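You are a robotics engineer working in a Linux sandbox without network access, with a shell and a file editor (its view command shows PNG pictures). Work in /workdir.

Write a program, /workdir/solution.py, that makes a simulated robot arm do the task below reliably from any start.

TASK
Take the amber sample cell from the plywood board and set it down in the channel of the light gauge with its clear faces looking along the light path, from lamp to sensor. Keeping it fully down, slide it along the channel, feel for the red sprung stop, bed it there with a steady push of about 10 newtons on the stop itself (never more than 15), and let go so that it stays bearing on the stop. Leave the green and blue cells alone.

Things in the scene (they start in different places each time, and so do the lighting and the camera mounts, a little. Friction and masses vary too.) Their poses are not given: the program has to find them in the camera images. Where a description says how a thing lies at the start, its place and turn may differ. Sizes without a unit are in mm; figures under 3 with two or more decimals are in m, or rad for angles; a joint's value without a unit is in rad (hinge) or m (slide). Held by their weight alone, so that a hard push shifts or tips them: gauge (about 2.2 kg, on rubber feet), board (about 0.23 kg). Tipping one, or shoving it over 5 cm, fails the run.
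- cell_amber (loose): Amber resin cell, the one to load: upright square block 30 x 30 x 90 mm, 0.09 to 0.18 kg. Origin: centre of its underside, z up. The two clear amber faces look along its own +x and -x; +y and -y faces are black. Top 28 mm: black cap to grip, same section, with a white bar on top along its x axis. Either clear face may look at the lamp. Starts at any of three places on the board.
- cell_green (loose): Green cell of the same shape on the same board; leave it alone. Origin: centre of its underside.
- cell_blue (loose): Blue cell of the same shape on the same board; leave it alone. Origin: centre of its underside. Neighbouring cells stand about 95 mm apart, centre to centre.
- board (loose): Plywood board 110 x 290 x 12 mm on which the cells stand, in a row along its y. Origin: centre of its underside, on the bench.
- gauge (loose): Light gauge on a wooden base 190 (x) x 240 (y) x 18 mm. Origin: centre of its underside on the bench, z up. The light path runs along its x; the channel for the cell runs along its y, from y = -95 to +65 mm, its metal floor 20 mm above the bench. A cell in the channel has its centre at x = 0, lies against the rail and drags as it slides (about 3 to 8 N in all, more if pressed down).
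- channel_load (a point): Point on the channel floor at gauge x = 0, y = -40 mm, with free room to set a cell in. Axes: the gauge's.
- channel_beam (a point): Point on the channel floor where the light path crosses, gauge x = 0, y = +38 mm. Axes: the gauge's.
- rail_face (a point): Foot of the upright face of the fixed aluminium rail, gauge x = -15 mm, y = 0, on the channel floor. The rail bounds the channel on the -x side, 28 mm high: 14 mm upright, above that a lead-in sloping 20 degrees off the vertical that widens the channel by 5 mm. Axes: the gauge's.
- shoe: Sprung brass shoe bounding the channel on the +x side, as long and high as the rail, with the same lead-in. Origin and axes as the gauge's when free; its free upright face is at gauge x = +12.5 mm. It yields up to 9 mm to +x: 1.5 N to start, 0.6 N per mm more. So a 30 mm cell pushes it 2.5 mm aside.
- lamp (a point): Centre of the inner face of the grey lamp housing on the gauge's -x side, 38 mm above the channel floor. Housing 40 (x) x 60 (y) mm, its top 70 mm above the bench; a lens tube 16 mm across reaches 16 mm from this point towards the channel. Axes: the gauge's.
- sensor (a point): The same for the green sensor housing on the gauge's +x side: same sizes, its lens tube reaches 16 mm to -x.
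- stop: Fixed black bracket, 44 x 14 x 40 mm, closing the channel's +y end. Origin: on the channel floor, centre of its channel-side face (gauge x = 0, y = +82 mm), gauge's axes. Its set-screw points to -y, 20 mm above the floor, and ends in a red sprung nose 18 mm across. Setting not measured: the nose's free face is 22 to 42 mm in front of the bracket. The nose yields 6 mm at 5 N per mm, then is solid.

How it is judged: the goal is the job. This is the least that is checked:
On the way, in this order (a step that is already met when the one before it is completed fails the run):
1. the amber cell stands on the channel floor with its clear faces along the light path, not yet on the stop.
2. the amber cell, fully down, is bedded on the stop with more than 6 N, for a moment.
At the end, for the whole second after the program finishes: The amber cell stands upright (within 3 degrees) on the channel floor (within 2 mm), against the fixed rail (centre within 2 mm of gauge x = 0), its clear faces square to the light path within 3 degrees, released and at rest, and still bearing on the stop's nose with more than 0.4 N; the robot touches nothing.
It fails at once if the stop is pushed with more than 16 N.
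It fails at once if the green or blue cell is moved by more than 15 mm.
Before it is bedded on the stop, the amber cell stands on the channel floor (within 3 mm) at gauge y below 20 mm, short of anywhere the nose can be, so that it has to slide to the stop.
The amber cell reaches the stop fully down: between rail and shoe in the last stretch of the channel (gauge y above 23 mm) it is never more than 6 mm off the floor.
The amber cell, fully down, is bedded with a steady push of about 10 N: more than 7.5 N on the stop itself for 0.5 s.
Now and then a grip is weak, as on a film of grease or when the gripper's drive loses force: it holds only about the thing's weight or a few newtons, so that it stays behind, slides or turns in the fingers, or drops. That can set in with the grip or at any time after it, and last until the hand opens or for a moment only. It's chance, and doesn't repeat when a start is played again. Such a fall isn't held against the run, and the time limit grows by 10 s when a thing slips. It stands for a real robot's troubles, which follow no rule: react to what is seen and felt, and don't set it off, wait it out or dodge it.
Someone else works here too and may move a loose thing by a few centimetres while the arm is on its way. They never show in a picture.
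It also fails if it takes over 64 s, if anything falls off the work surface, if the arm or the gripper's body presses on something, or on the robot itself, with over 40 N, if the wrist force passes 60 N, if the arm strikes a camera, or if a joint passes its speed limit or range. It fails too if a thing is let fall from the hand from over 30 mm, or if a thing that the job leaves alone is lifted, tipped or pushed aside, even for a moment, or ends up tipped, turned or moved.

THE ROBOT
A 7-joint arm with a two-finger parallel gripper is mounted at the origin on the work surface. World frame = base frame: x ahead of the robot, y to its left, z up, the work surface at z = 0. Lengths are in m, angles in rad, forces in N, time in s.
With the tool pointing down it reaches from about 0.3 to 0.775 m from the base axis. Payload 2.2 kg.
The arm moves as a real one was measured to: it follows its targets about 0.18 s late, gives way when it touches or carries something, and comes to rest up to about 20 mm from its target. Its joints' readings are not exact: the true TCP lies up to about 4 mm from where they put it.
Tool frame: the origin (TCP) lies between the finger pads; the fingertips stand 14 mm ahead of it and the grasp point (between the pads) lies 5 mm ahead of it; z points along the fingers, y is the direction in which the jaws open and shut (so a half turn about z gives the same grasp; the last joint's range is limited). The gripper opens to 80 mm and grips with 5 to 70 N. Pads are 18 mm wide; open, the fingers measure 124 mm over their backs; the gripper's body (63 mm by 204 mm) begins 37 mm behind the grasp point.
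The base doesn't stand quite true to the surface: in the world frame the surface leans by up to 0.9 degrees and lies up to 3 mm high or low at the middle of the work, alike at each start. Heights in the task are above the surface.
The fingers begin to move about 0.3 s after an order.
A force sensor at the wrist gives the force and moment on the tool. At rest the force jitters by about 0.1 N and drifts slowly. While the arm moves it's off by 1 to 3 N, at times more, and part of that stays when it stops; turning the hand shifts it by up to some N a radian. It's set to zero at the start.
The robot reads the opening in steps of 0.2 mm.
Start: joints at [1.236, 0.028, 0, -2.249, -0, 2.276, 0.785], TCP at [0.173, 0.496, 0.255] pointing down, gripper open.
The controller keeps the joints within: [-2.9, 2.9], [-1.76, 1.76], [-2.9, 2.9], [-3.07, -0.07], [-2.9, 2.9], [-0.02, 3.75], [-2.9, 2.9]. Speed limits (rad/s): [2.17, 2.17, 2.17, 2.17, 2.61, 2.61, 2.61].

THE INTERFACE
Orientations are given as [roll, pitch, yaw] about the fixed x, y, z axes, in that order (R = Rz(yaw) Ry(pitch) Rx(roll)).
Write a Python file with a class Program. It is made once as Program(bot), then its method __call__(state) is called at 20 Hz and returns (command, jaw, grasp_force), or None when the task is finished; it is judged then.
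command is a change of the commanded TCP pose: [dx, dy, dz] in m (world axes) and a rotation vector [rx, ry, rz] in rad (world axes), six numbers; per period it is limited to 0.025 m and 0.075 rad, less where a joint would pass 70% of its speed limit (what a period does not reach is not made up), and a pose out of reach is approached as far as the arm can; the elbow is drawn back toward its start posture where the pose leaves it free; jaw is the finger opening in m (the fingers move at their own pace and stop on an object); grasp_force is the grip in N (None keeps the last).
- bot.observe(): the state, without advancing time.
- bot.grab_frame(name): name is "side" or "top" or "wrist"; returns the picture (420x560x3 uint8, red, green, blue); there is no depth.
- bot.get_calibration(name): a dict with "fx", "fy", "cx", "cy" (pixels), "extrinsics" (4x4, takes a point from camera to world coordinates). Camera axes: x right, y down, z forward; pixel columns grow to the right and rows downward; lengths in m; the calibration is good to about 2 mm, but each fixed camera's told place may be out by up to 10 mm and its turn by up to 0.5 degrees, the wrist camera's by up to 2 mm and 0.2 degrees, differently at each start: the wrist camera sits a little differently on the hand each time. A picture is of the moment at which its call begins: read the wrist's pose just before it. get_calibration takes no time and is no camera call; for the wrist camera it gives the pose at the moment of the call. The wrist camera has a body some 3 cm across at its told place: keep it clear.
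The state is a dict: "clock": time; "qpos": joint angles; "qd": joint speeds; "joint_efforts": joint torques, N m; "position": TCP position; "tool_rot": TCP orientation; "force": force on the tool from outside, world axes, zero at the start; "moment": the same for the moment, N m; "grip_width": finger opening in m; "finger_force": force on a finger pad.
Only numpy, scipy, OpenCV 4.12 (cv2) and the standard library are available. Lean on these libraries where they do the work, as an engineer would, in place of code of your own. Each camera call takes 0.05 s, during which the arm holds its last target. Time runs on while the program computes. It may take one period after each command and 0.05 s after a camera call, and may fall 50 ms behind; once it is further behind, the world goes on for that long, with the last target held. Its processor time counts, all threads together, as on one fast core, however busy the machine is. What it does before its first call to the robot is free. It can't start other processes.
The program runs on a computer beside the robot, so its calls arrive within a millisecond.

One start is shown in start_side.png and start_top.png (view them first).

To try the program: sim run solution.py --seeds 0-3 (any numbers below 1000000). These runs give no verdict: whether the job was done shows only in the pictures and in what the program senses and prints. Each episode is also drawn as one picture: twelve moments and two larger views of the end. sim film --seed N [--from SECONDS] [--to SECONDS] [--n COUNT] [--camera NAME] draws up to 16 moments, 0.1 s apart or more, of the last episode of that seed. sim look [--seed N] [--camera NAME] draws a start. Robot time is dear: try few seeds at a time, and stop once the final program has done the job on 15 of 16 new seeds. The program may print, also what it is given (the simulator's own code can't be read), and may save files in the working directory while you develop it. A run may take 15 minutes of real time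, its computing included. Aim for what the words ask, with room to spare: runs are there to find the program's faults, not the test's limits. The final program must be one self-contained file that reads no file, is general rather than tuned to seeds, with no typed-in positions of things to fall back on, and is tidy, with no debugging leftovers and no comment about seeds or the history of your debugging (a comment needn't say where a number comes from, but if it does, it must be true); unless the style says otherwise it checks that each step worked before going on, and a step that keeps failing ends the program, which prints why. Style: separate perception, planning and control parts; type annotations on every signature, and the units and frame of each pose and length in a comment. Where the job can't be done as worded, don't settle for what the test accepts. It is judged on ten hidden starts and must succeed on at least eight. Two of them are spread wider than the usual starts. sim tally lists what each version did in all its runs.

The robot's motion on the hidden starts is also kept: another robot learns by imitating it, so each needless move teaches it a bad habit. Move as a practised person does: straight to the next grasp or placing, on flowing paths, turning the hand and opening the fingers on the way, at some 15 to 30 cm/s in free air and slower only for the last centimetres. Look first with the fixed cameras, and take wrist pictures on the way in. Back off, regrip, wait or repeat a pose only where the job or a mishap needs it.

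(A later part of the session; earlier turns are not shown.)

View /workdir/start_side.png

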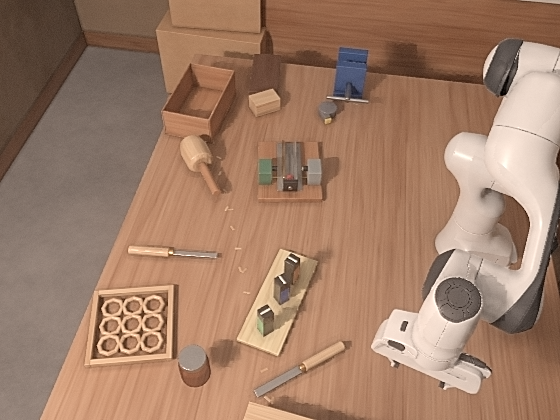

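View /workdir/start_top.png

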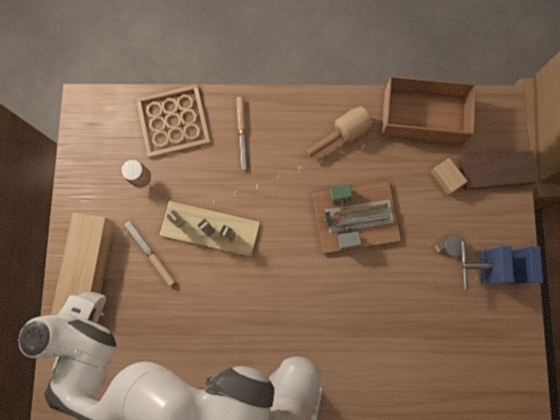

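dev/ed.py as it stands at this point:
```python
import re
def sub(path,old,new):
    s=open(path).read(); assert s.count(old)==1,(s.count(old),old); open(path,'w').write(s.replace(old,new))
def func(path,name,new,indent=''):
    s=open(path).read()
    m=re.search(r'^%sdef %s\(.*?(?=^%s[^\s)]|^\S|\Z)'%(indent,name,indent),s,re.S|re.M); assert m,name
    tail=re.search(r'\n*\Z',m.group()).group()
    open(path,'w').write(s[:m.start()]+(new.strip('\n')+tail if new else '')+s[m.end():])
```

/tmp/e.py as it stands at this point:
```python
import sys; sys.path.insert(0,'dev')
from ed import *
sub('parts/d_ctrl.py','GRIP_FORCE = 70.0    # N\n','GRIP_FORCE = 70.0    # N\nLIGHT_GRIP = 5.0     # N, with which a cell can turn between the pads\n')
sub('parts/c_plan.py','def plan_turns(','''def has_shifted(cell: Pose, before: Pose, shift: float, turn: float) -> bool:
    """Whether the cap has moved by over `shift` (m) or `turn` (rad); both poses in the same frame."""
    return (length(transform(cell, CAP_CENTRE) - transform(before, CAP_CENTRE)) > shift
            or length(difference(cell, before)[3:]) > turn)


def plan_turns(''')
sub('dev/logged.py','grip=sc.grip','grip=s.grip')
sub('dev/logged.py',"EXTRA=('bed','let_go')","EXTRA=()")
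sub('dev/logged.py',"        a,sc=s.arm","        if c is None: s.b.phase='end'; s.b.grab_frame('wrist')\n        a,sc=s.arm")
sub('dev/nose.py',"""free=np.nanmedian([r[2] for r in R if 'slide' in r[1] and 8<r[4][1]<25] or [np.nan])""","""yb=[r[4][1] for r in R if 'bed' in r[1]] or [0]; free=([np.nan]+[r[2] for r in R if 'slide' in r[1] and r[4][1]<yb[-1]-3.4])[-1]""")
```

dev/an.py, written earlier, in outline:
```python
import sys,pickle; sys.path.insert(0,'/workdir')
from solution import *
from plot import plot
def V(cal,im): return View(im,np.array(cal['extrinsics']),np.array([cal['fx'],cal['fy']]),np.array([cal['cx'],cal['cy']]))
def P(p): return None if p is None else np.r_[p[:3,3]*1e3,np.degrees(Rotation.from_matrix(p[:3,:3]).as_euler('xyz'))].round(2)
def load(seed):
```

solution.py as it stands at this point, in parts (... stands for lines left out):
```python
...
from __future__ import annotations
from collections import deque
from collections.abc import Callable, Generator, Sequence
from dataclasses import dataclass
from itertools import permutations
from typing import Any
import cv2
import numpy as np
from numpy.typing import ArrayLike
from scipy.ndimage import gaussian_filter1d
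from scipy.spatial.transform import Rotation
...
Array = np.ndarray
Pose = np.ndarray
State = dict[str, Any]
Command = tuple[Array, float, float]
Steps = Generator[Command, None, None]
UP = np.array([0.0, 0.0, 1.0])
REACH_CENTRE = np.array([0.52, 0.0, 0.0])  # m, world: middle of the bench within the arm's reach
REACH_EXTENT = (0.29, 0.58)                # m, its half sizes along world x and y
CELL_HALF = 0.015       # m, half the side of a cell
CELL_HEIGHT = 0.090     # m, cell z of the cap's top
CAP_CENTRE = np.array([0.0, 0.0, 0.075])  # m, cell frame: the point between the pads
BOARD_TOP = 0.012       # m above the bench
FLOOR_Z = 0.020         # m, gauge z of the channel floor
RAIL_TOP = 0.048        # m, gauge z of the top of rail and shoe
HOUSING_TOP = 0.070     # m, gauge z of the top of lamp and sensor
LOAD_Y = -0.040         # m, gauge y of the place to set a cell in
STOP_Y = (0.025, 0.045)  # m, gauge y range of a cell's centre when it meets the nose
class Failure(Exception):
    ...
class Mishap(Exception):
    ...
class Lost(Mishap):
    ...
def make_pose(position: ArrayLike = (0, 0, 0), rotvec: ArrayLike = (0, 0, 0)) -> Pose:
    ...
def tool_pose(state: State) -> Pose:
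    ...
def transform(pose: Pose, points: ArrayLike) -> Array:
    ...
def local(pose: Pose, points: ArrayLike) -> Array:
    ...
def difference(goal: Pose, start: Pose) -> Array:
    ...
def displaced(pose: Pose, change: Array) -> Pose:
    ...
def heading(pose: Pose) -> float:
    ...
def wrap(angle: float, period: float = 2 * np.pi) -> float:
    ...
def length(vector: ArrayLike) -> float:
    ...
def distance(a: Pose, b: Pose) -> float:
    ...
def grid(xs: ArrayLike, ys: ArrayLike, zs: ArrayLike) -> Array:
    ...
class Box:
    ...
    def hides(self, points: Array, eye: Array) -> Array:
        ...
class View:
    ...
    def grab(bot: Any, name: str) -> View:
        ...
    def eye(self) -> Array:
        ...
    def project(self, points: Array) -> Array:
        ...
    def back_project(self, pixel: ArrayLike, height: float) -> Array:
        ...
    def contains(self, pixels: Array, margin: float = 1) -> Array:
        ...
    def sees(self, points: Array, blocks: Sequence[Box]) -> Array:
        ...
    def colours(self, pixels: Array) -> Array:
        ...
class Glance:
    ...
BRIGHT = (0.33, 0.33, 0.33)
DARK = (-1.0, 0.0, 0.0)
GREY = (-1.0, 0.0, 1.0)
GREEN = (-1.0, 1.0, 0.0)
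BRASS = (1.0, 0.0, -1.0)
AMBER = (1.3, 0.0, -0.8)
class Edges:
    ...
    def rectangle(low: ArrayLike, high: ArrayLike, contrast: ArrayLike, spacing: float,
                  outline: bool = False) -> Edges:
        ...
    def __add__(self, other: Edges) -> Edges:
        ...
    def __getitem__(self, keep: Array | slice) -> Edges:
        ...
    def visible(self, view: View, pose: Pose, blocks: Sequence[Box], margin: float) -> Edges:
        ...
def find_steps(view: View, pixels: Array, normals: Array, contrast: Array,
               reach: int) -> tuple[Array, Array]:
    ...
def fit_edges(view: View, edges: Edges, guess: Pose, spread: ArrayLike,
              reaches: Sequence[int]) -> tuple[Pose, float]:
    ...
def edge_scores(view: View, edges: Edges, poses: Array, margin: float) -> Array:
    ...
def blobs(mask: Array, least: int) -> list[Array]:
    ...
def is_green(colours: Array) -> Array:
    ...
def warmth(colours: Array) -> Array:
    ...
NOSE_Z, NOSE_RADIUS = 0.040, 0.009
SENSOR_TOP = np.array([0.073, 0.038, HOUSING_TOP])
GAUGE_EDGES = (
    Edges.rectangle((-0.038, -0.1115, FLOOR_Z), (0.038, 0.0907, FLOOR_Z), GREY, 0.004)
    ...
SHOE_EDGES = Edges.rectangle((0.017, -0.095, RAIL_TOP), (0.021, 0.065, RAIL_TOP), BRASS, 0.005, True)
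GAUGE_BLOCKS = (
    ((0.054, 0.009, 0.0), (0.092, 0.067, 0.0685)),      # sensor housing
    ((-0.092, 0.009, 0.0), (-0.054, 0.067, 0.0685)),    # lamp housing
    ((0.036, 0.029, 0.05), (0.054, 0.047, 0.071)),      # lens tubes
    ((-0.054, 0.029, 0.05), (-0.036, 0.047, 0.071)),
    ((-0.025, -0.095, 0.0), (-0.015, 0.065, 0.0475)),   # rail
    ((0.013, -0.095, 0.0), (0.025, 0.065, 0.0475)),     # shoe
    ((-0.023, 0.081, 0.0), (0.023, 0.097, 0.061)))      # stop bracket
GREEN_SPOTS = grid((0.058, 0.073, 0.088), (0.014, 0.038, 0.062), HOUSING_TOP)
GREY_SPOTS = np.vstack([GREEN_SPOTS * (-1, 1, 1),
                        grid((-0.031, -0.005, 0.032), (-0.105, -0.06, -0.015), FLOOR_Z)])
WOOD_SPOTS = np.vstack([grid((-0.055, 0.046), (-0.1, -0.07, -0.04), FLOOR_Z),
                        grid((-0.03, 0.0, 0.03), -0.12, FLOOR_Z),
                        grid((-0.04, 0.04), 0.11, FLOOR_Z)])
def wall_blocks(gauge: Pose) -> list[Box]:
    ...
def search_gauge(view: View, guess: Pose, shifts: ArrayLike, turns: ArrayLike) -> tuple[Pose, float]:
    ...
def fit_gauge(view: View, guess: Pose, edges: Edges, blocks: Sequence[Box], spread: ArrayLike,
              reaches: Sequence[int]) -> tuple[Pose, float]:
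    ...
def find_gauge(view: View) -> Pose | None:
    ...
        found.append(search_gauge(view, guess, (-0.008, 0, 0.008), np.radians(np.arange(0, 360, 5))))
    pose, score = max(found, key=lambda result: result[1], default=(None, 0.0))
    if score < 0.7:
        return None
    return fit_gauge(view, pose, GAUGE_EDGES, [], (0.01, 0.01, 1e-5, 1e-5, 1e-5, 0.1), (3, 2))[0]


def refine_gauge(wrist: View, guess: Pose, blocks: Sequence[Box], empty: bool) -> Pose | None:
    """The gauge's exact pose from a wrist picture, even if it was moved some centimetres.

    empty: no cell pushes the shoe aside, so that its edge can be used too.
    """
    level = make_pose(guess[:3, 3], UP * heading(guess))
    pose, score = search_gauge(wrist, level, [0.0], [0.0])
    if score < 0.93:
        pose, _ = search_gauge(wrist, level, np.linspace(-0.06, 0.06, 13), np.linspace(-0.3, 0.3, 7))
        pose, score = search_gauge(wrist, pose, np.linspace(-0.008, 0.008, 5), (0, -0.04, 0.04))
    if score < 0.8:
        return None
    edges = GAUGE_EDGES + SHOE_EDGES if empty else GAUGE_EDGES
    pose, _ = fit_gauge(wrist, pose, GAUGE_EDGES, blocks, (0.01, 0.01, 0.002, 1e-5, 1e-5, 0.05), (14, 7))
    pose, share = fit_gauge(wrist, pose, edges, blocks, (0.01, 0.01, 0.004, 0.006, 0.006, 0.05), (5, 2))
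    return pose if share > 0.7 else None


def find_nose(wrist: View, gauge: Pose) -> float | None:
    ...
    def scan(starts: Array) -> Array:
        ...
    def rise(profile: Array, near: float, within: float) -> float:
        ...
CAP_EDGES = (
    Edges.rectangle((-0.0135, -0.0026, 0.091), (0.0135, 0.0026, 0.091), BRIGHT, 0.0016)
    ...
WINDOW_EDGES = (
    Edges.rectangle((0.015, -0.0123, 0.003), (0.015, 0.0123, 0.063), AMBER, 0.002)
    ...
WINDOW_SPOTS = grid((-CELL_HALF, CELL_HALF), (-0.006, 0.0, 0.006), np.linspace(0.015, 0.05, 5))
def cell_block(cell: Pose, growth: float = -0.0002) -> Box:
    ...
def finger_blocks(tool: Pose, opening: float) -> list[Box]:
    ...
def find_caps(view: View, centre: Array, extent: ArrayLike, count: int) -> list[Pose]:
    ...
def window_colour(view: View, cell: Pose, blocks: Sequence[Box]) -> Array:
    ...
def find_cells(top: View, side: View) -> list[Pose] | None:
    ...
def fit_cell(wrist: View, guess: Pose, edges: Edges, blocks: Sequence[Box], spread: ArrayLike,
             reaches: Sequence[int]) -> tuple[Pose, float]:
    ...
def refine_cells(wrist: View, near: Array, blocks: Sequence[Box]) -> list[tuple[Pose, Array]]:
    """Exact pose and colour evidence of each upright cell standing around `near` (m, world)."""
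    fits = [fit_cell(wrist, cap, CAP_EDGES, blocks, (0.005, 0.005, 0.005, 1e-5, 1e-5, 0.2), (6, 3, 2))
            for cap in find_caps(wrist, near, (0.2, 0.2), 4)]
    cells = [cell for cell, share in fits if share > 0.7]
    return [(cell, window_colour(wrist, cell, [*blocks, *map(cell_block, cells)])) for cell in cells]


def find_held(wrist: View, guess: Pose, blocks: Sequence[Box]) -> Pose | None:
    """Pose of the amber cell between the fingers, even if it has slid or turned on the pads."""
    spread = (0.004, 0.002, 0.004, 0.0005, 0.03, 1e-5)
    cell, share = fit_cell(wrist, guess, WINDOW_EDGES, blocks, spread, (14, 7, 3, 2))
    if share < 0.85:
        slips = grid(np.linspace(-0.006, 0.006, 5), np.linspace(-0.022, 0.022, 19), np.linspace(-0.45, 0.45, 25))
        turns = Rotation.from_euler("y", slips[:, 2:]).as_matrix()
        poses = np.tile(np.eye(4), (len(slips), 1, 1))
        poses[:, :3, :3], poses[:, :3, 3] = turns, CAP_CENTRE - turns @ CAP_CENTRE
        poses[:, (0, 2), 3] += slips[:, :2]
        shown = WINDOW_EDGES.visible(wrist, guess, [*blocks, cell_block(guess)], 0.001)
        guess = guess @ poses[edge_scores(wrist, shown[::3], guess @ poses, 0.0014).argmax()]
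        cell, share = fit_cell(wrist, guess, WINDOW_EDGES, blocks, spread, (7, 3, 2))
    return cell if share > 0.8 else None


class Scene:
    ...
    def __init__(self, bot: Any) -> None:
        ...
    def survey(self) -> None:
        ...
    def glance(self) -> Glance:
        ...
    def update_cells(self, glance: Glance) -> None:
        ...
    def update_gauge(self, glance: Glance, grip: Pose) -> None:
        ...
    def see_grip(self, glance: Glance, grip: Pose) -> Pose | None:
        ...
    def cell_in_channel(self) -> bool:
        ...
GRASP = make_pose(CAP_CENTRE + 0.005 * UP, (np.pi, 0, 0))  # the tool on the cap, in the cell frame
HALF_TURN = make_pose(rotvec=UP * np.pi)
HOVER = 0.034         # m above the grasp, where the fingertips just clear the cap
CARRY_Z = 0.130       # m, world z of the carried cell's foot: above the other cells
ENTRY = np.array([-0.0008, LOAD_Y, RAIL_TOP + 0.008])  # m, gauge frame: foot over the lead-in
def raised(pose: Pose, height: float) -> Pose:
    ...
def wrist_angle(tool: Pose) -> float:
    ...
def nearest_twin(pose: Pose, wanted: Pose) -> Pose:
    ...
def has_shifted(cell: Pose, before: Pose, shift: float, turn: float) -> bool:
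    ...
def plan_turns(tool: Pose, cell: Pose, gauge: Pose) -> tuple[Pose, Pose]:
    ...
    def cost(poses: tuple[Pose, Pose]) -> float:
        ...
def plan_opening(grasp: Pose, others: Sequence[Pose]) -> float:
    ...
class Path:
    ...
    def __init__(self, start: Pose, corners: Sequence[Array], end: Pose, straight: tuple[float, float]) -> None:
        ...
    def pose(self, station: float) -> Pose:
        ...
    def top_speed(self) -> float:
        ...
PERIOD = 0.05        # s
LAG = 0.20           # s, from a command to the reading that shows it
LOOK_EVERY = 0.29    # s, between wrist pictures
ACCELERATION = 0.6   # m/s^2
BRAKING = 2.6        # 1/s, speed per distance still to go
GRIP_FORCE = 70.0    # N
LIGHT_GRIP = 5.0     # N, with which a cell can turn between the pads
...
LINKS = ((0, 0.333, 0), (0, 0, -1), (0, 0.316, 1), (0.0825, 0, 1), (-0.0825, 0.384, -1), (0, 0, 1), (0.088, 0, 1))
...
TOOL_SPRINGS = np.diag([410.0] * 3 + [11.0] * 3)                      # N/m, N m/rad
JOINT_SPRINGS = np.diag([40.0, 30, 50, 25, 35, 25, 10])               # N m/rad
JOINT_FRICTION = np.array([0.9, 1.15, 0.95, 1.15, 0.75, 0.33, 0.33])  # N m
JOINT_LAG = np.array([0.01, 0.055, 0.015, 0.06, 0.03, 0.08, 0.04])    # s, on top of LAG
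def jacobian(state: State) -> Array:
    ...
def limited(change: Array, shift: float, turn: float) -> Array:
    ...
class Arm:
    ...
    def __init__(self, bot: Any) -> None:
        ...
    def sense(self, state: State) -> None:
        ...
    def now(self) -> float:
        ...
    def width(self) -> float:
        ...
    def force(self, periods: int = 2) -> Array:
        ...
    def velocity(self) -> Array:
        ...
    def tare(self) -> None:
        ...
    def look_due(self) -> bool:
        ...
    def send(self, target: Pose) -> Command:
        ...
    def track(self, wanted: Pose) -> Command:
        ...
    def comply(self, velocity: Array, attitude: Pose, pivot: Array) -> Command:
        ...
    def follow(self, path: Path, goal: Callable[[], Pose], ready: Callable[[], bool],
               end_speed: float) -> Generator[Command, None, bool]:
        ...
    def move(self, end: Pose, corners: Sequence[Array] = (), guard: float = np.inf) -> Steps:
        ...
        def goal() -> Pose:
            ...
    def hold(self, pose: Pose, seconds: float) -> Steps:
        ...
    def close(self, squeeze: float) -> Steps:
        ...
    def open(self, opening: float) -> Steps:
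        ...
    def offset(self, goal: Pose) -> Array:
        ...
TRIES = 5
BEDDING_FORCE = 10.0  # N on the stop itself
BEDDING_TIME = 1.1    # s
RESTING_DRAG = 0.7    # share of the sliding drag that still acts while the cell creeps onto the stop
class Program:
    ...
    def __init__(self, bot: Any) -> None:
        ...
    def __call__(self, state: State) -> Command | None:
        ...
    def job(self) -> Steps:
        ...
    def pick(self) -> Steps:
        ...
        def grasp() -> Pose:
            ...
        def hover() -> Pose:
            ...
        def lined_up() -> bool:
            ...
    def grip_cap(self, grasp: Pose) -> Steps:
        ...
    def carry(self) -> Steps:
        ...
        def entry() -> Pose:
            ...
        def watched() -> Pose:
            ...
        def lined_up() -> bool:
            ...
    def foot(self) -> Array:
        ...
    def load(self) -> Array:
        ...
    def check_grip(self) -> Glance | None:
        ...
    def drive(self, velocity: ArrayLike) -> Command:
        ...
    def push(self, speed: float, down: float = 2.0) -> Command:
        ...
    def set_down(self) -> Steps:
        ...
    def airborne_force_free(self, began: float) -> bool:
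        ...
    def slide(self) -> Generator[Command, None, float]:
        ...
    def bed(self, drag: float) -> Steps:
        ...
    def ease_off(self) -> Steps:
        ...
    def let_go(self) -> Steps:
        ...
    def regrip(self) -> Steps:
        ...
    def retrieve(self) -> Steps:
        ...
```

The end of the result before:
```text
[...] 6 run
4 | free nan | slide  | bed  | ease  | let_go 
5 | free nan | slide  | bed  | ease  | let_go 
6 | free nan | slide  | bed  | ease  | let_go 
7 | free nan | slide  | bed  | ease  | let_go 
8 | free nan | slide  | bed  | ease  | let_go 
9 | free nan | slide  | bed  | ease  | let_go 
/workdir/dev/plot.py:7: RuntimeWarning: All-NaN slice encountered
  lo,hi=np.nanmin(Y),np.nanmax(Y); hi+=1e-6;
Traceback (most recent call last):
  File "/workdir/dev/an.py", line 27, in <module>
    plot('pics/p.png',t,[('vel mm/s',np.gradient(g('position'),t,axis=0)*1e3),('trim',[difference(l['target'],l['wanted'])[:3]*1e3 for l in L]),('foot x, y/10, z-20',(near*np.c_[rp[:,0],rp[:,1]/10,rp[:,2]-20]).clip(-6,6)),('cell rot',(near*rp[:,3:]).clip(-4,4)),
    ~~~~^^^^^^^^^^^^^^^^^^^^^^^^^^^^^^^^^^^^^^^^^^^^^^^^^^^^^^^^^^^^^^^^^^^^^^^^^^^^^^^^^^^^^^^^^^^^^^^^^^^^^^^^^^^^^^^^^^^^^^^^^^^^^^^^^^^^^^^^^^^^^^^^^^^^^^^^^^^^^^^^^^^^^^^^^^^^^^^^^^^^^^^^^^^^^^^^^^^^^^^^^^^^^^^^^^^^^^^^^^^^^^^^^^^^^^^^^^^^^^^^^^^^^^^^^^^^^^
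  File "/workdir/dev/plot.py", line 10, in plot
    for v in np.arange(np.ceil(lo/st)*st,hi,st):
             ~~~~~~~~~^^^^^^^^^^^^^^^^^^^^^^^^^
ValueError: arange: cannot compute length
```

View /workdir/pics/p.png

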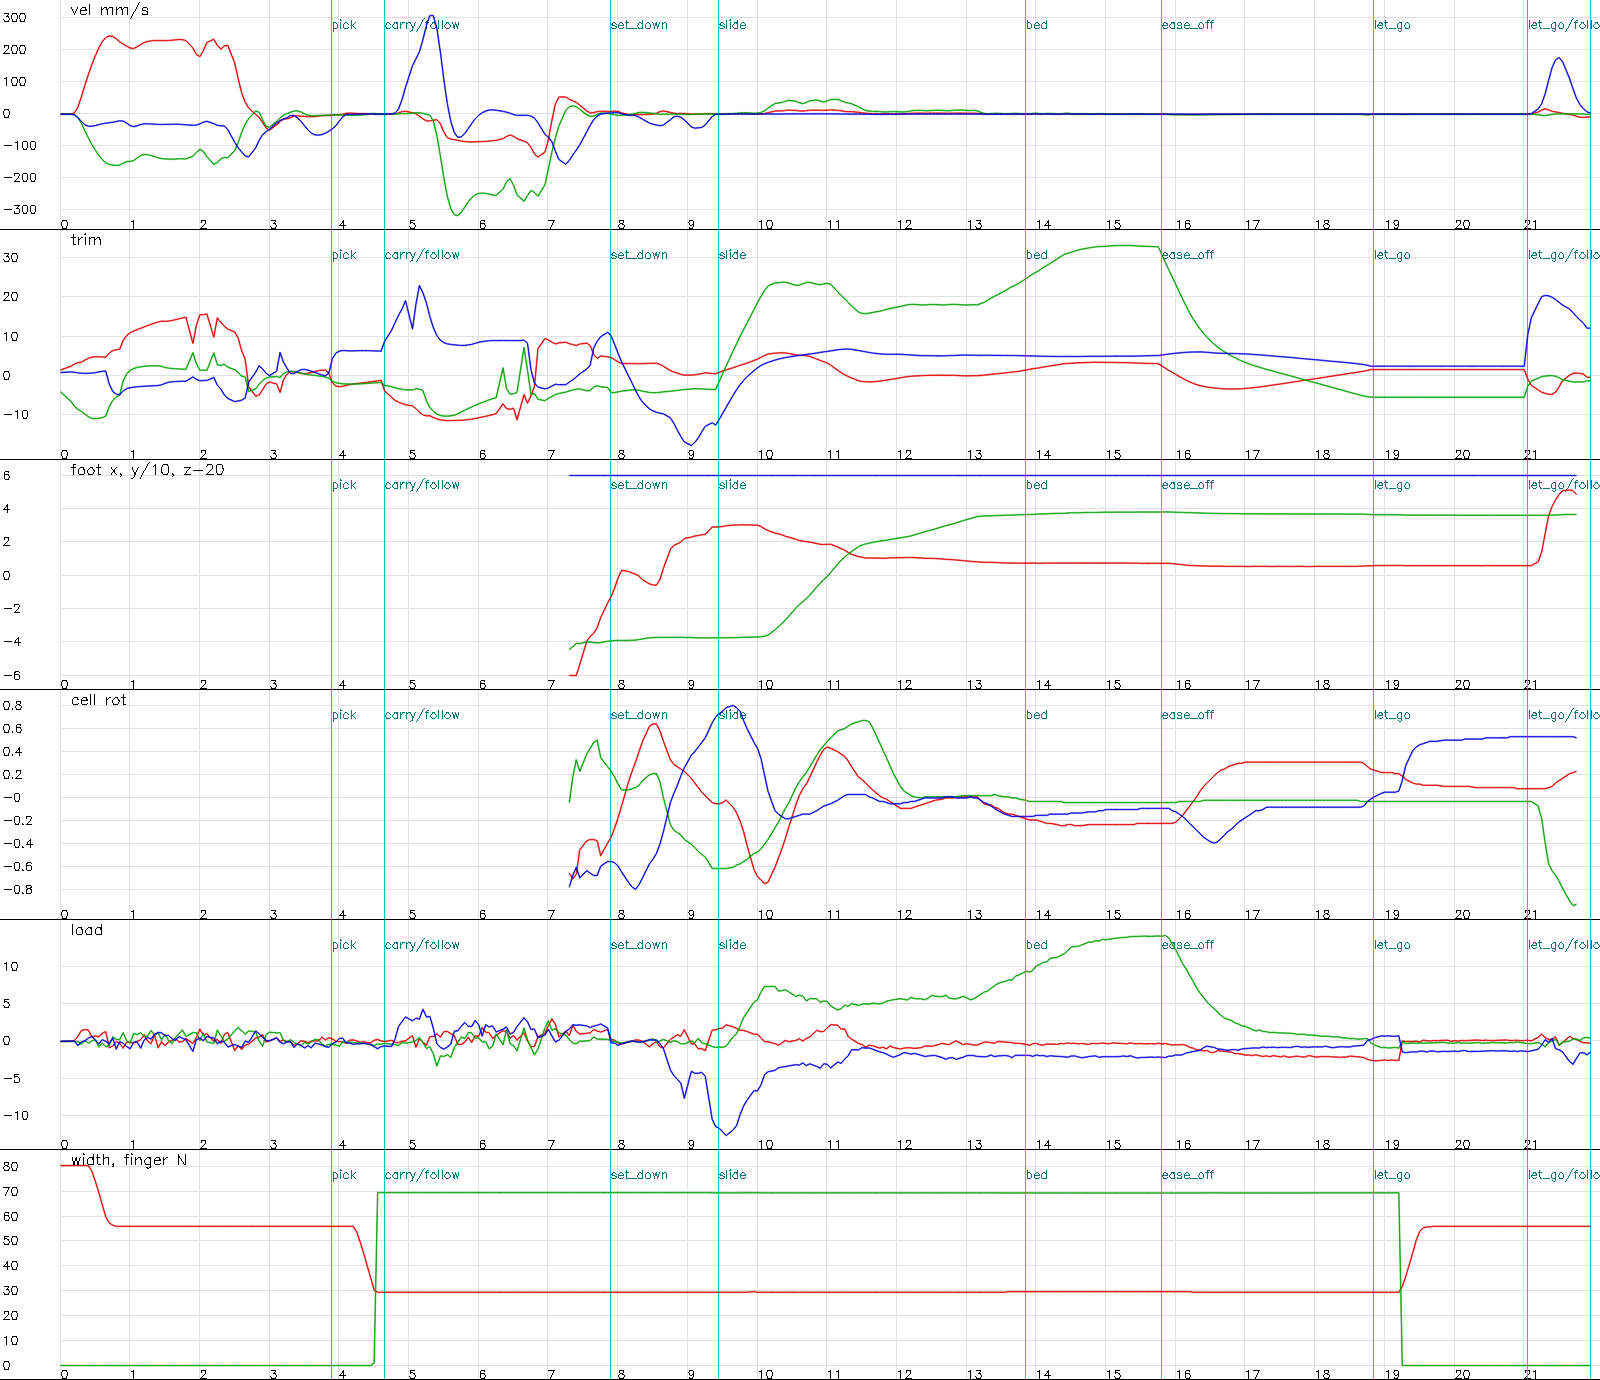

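```bash
cd /workdir; cat > /tmp/e.py <<'E'
import sys; sys.path.insert(0,'dev')
from ed import *
p='parts/b_perc.py'
sub(p,', blocks: Sequence[Box], empty: bool) -> Pose | None:',', blocks: Sequence[Box]) -> Pose | None:')
sub(p,'''centimetres.

    empty: no cell pushes the shoe aside, so that its edge can be used too.
    """''','centimetres."""')
sub(p,'GAUGE_EDGES + SHOE_EDGES if empty else GAUGE_EDGES','GAUGE_EDGES + SHOE_EDGES')
sub('dev/plot.py','        lo,hi=np','        if not np.isfinite(Y).any(): continue\n        lo,hi=np')
E
python3 /tmp/e.py; cat parts/*.py > solution.py; wc -l parts/*; cat > dev/t12.py <<'E'
from an import *
import solution as S
fe=S.fit_edges
def f(*a): r=fe(*a); print('      fit',len(a[1].points),P(r[0]),'%.2f'%r[1]); return r
S.fit_edges=f
sel=[]
for seed in (4,8,9):
    L,pics=load(seed); print(seed,[(round(l['st']['clock'],2),round(l['st']['grip_width']*1e3,1),round(l['st']['finger_force'])) for l in L[-12:]]); sel+=[pics[1],pics[4],pics[-3],pics[-2]]
    st,cal,im,_,_=pics[-2]; tool=tool_pose(st); b=finger_blocks(tool,st['grip_width']); print(P(tool),P(L[-1]['cell']),L[-1]['jaw'])
    if seed<9: find_held(V(cal,im),tool@np.linalg.inv(GRASP),b)
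    else: print([c for _,c in refine_cells(V(cal,im),L[-1]['cell'][:3,3],b)])
sheet(sel)
E
python3 dev/t12.py
```

View /workdir/pics/w.png

```text
  135 parts/a_head.py
  474 parts/b_perc.py
   83 parts/c_plan.py
  180 parts/d_ctrl.py
  260 parts/e_task.py
 1132 total
4 [(3.65, 56.1, 0), (3.7, 56.1, 0), (3.75, 56.1, 0), (3.8, 56.1, 0), (3.85, 53.8, 0), (3.9, 49.7, 0), (3.95, 45.2, 0), (4.0, 40.2, 0), (4.05, 35.4, 0), (4.1, 30.4, 19), (4.15, 29.7, 69), (4.2, 29.7, 69)]
[428.97  76.53  87.83 179.85  -0.23  83.11] [426.68  75.94   8.54  -0.41  -0.04  83.09] 0.0
      fit 84 [428.16  77.4   10.69  -0.15  -0.39  83.11] 0.54
      fit 84 [428.04  73.55  16.46  -0.16   5.7   83.09] 0.71
8 [(3.65, 33.1, 0), (3.7, 29.7, 70), (3.75, 29.5, 70), (3.85, 29.5, 70), (3.9, 30.0, 17), (3.95, 30.0, 5), (4.0, 30.0, 4), (4.05, 30.0, 4), (4.1, 30.0, 4), (4.15, 30.0, 4), (4.2, 25.7, 0), (4.25, 15.7, 0)]
[480.67 238.28  91.63 179.98   0.1  -25.73] [480.38 238.31  13.82  -0.03  -1.23 -25.73] 0.0
      fit 84 [480.38 238.31  13.82  -0.03  -1.23 -25.73] 1.00
9 [(5.1, 56.1, 0), (5.15, 56.1, 0), (5.2, 56.1, 0), (5.3, 56.1, 0), (5.35, 56.1, 0), (5.4, 56.1, 0), (5.45, 56.1, 0), (5.5, 56.1, 0), (5.6, 56.1, 0), (5.65, 56.1, 0), (5.7, 56.1, 0), (5.75, 56.1, 0)]
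[ 633.1    45.17  125.75 -179.99   -0.01  -19.34] [632.53  45.07  12.21   0.     0.   160.78] 0.056
      fit 56 [648.81 127.95  10.93  -0.    -0.     6.96] 0.96
      fit 58 [632.59  45.06  12.27   0.     0.   160.78] 1.00
      fit 53 [732.56  71.76  28.29  -0.    -0.   154.16] 0.68
[array([0.  , 0.92, 0.  ]), array([0.22, 0.  , 0.  ])]
```

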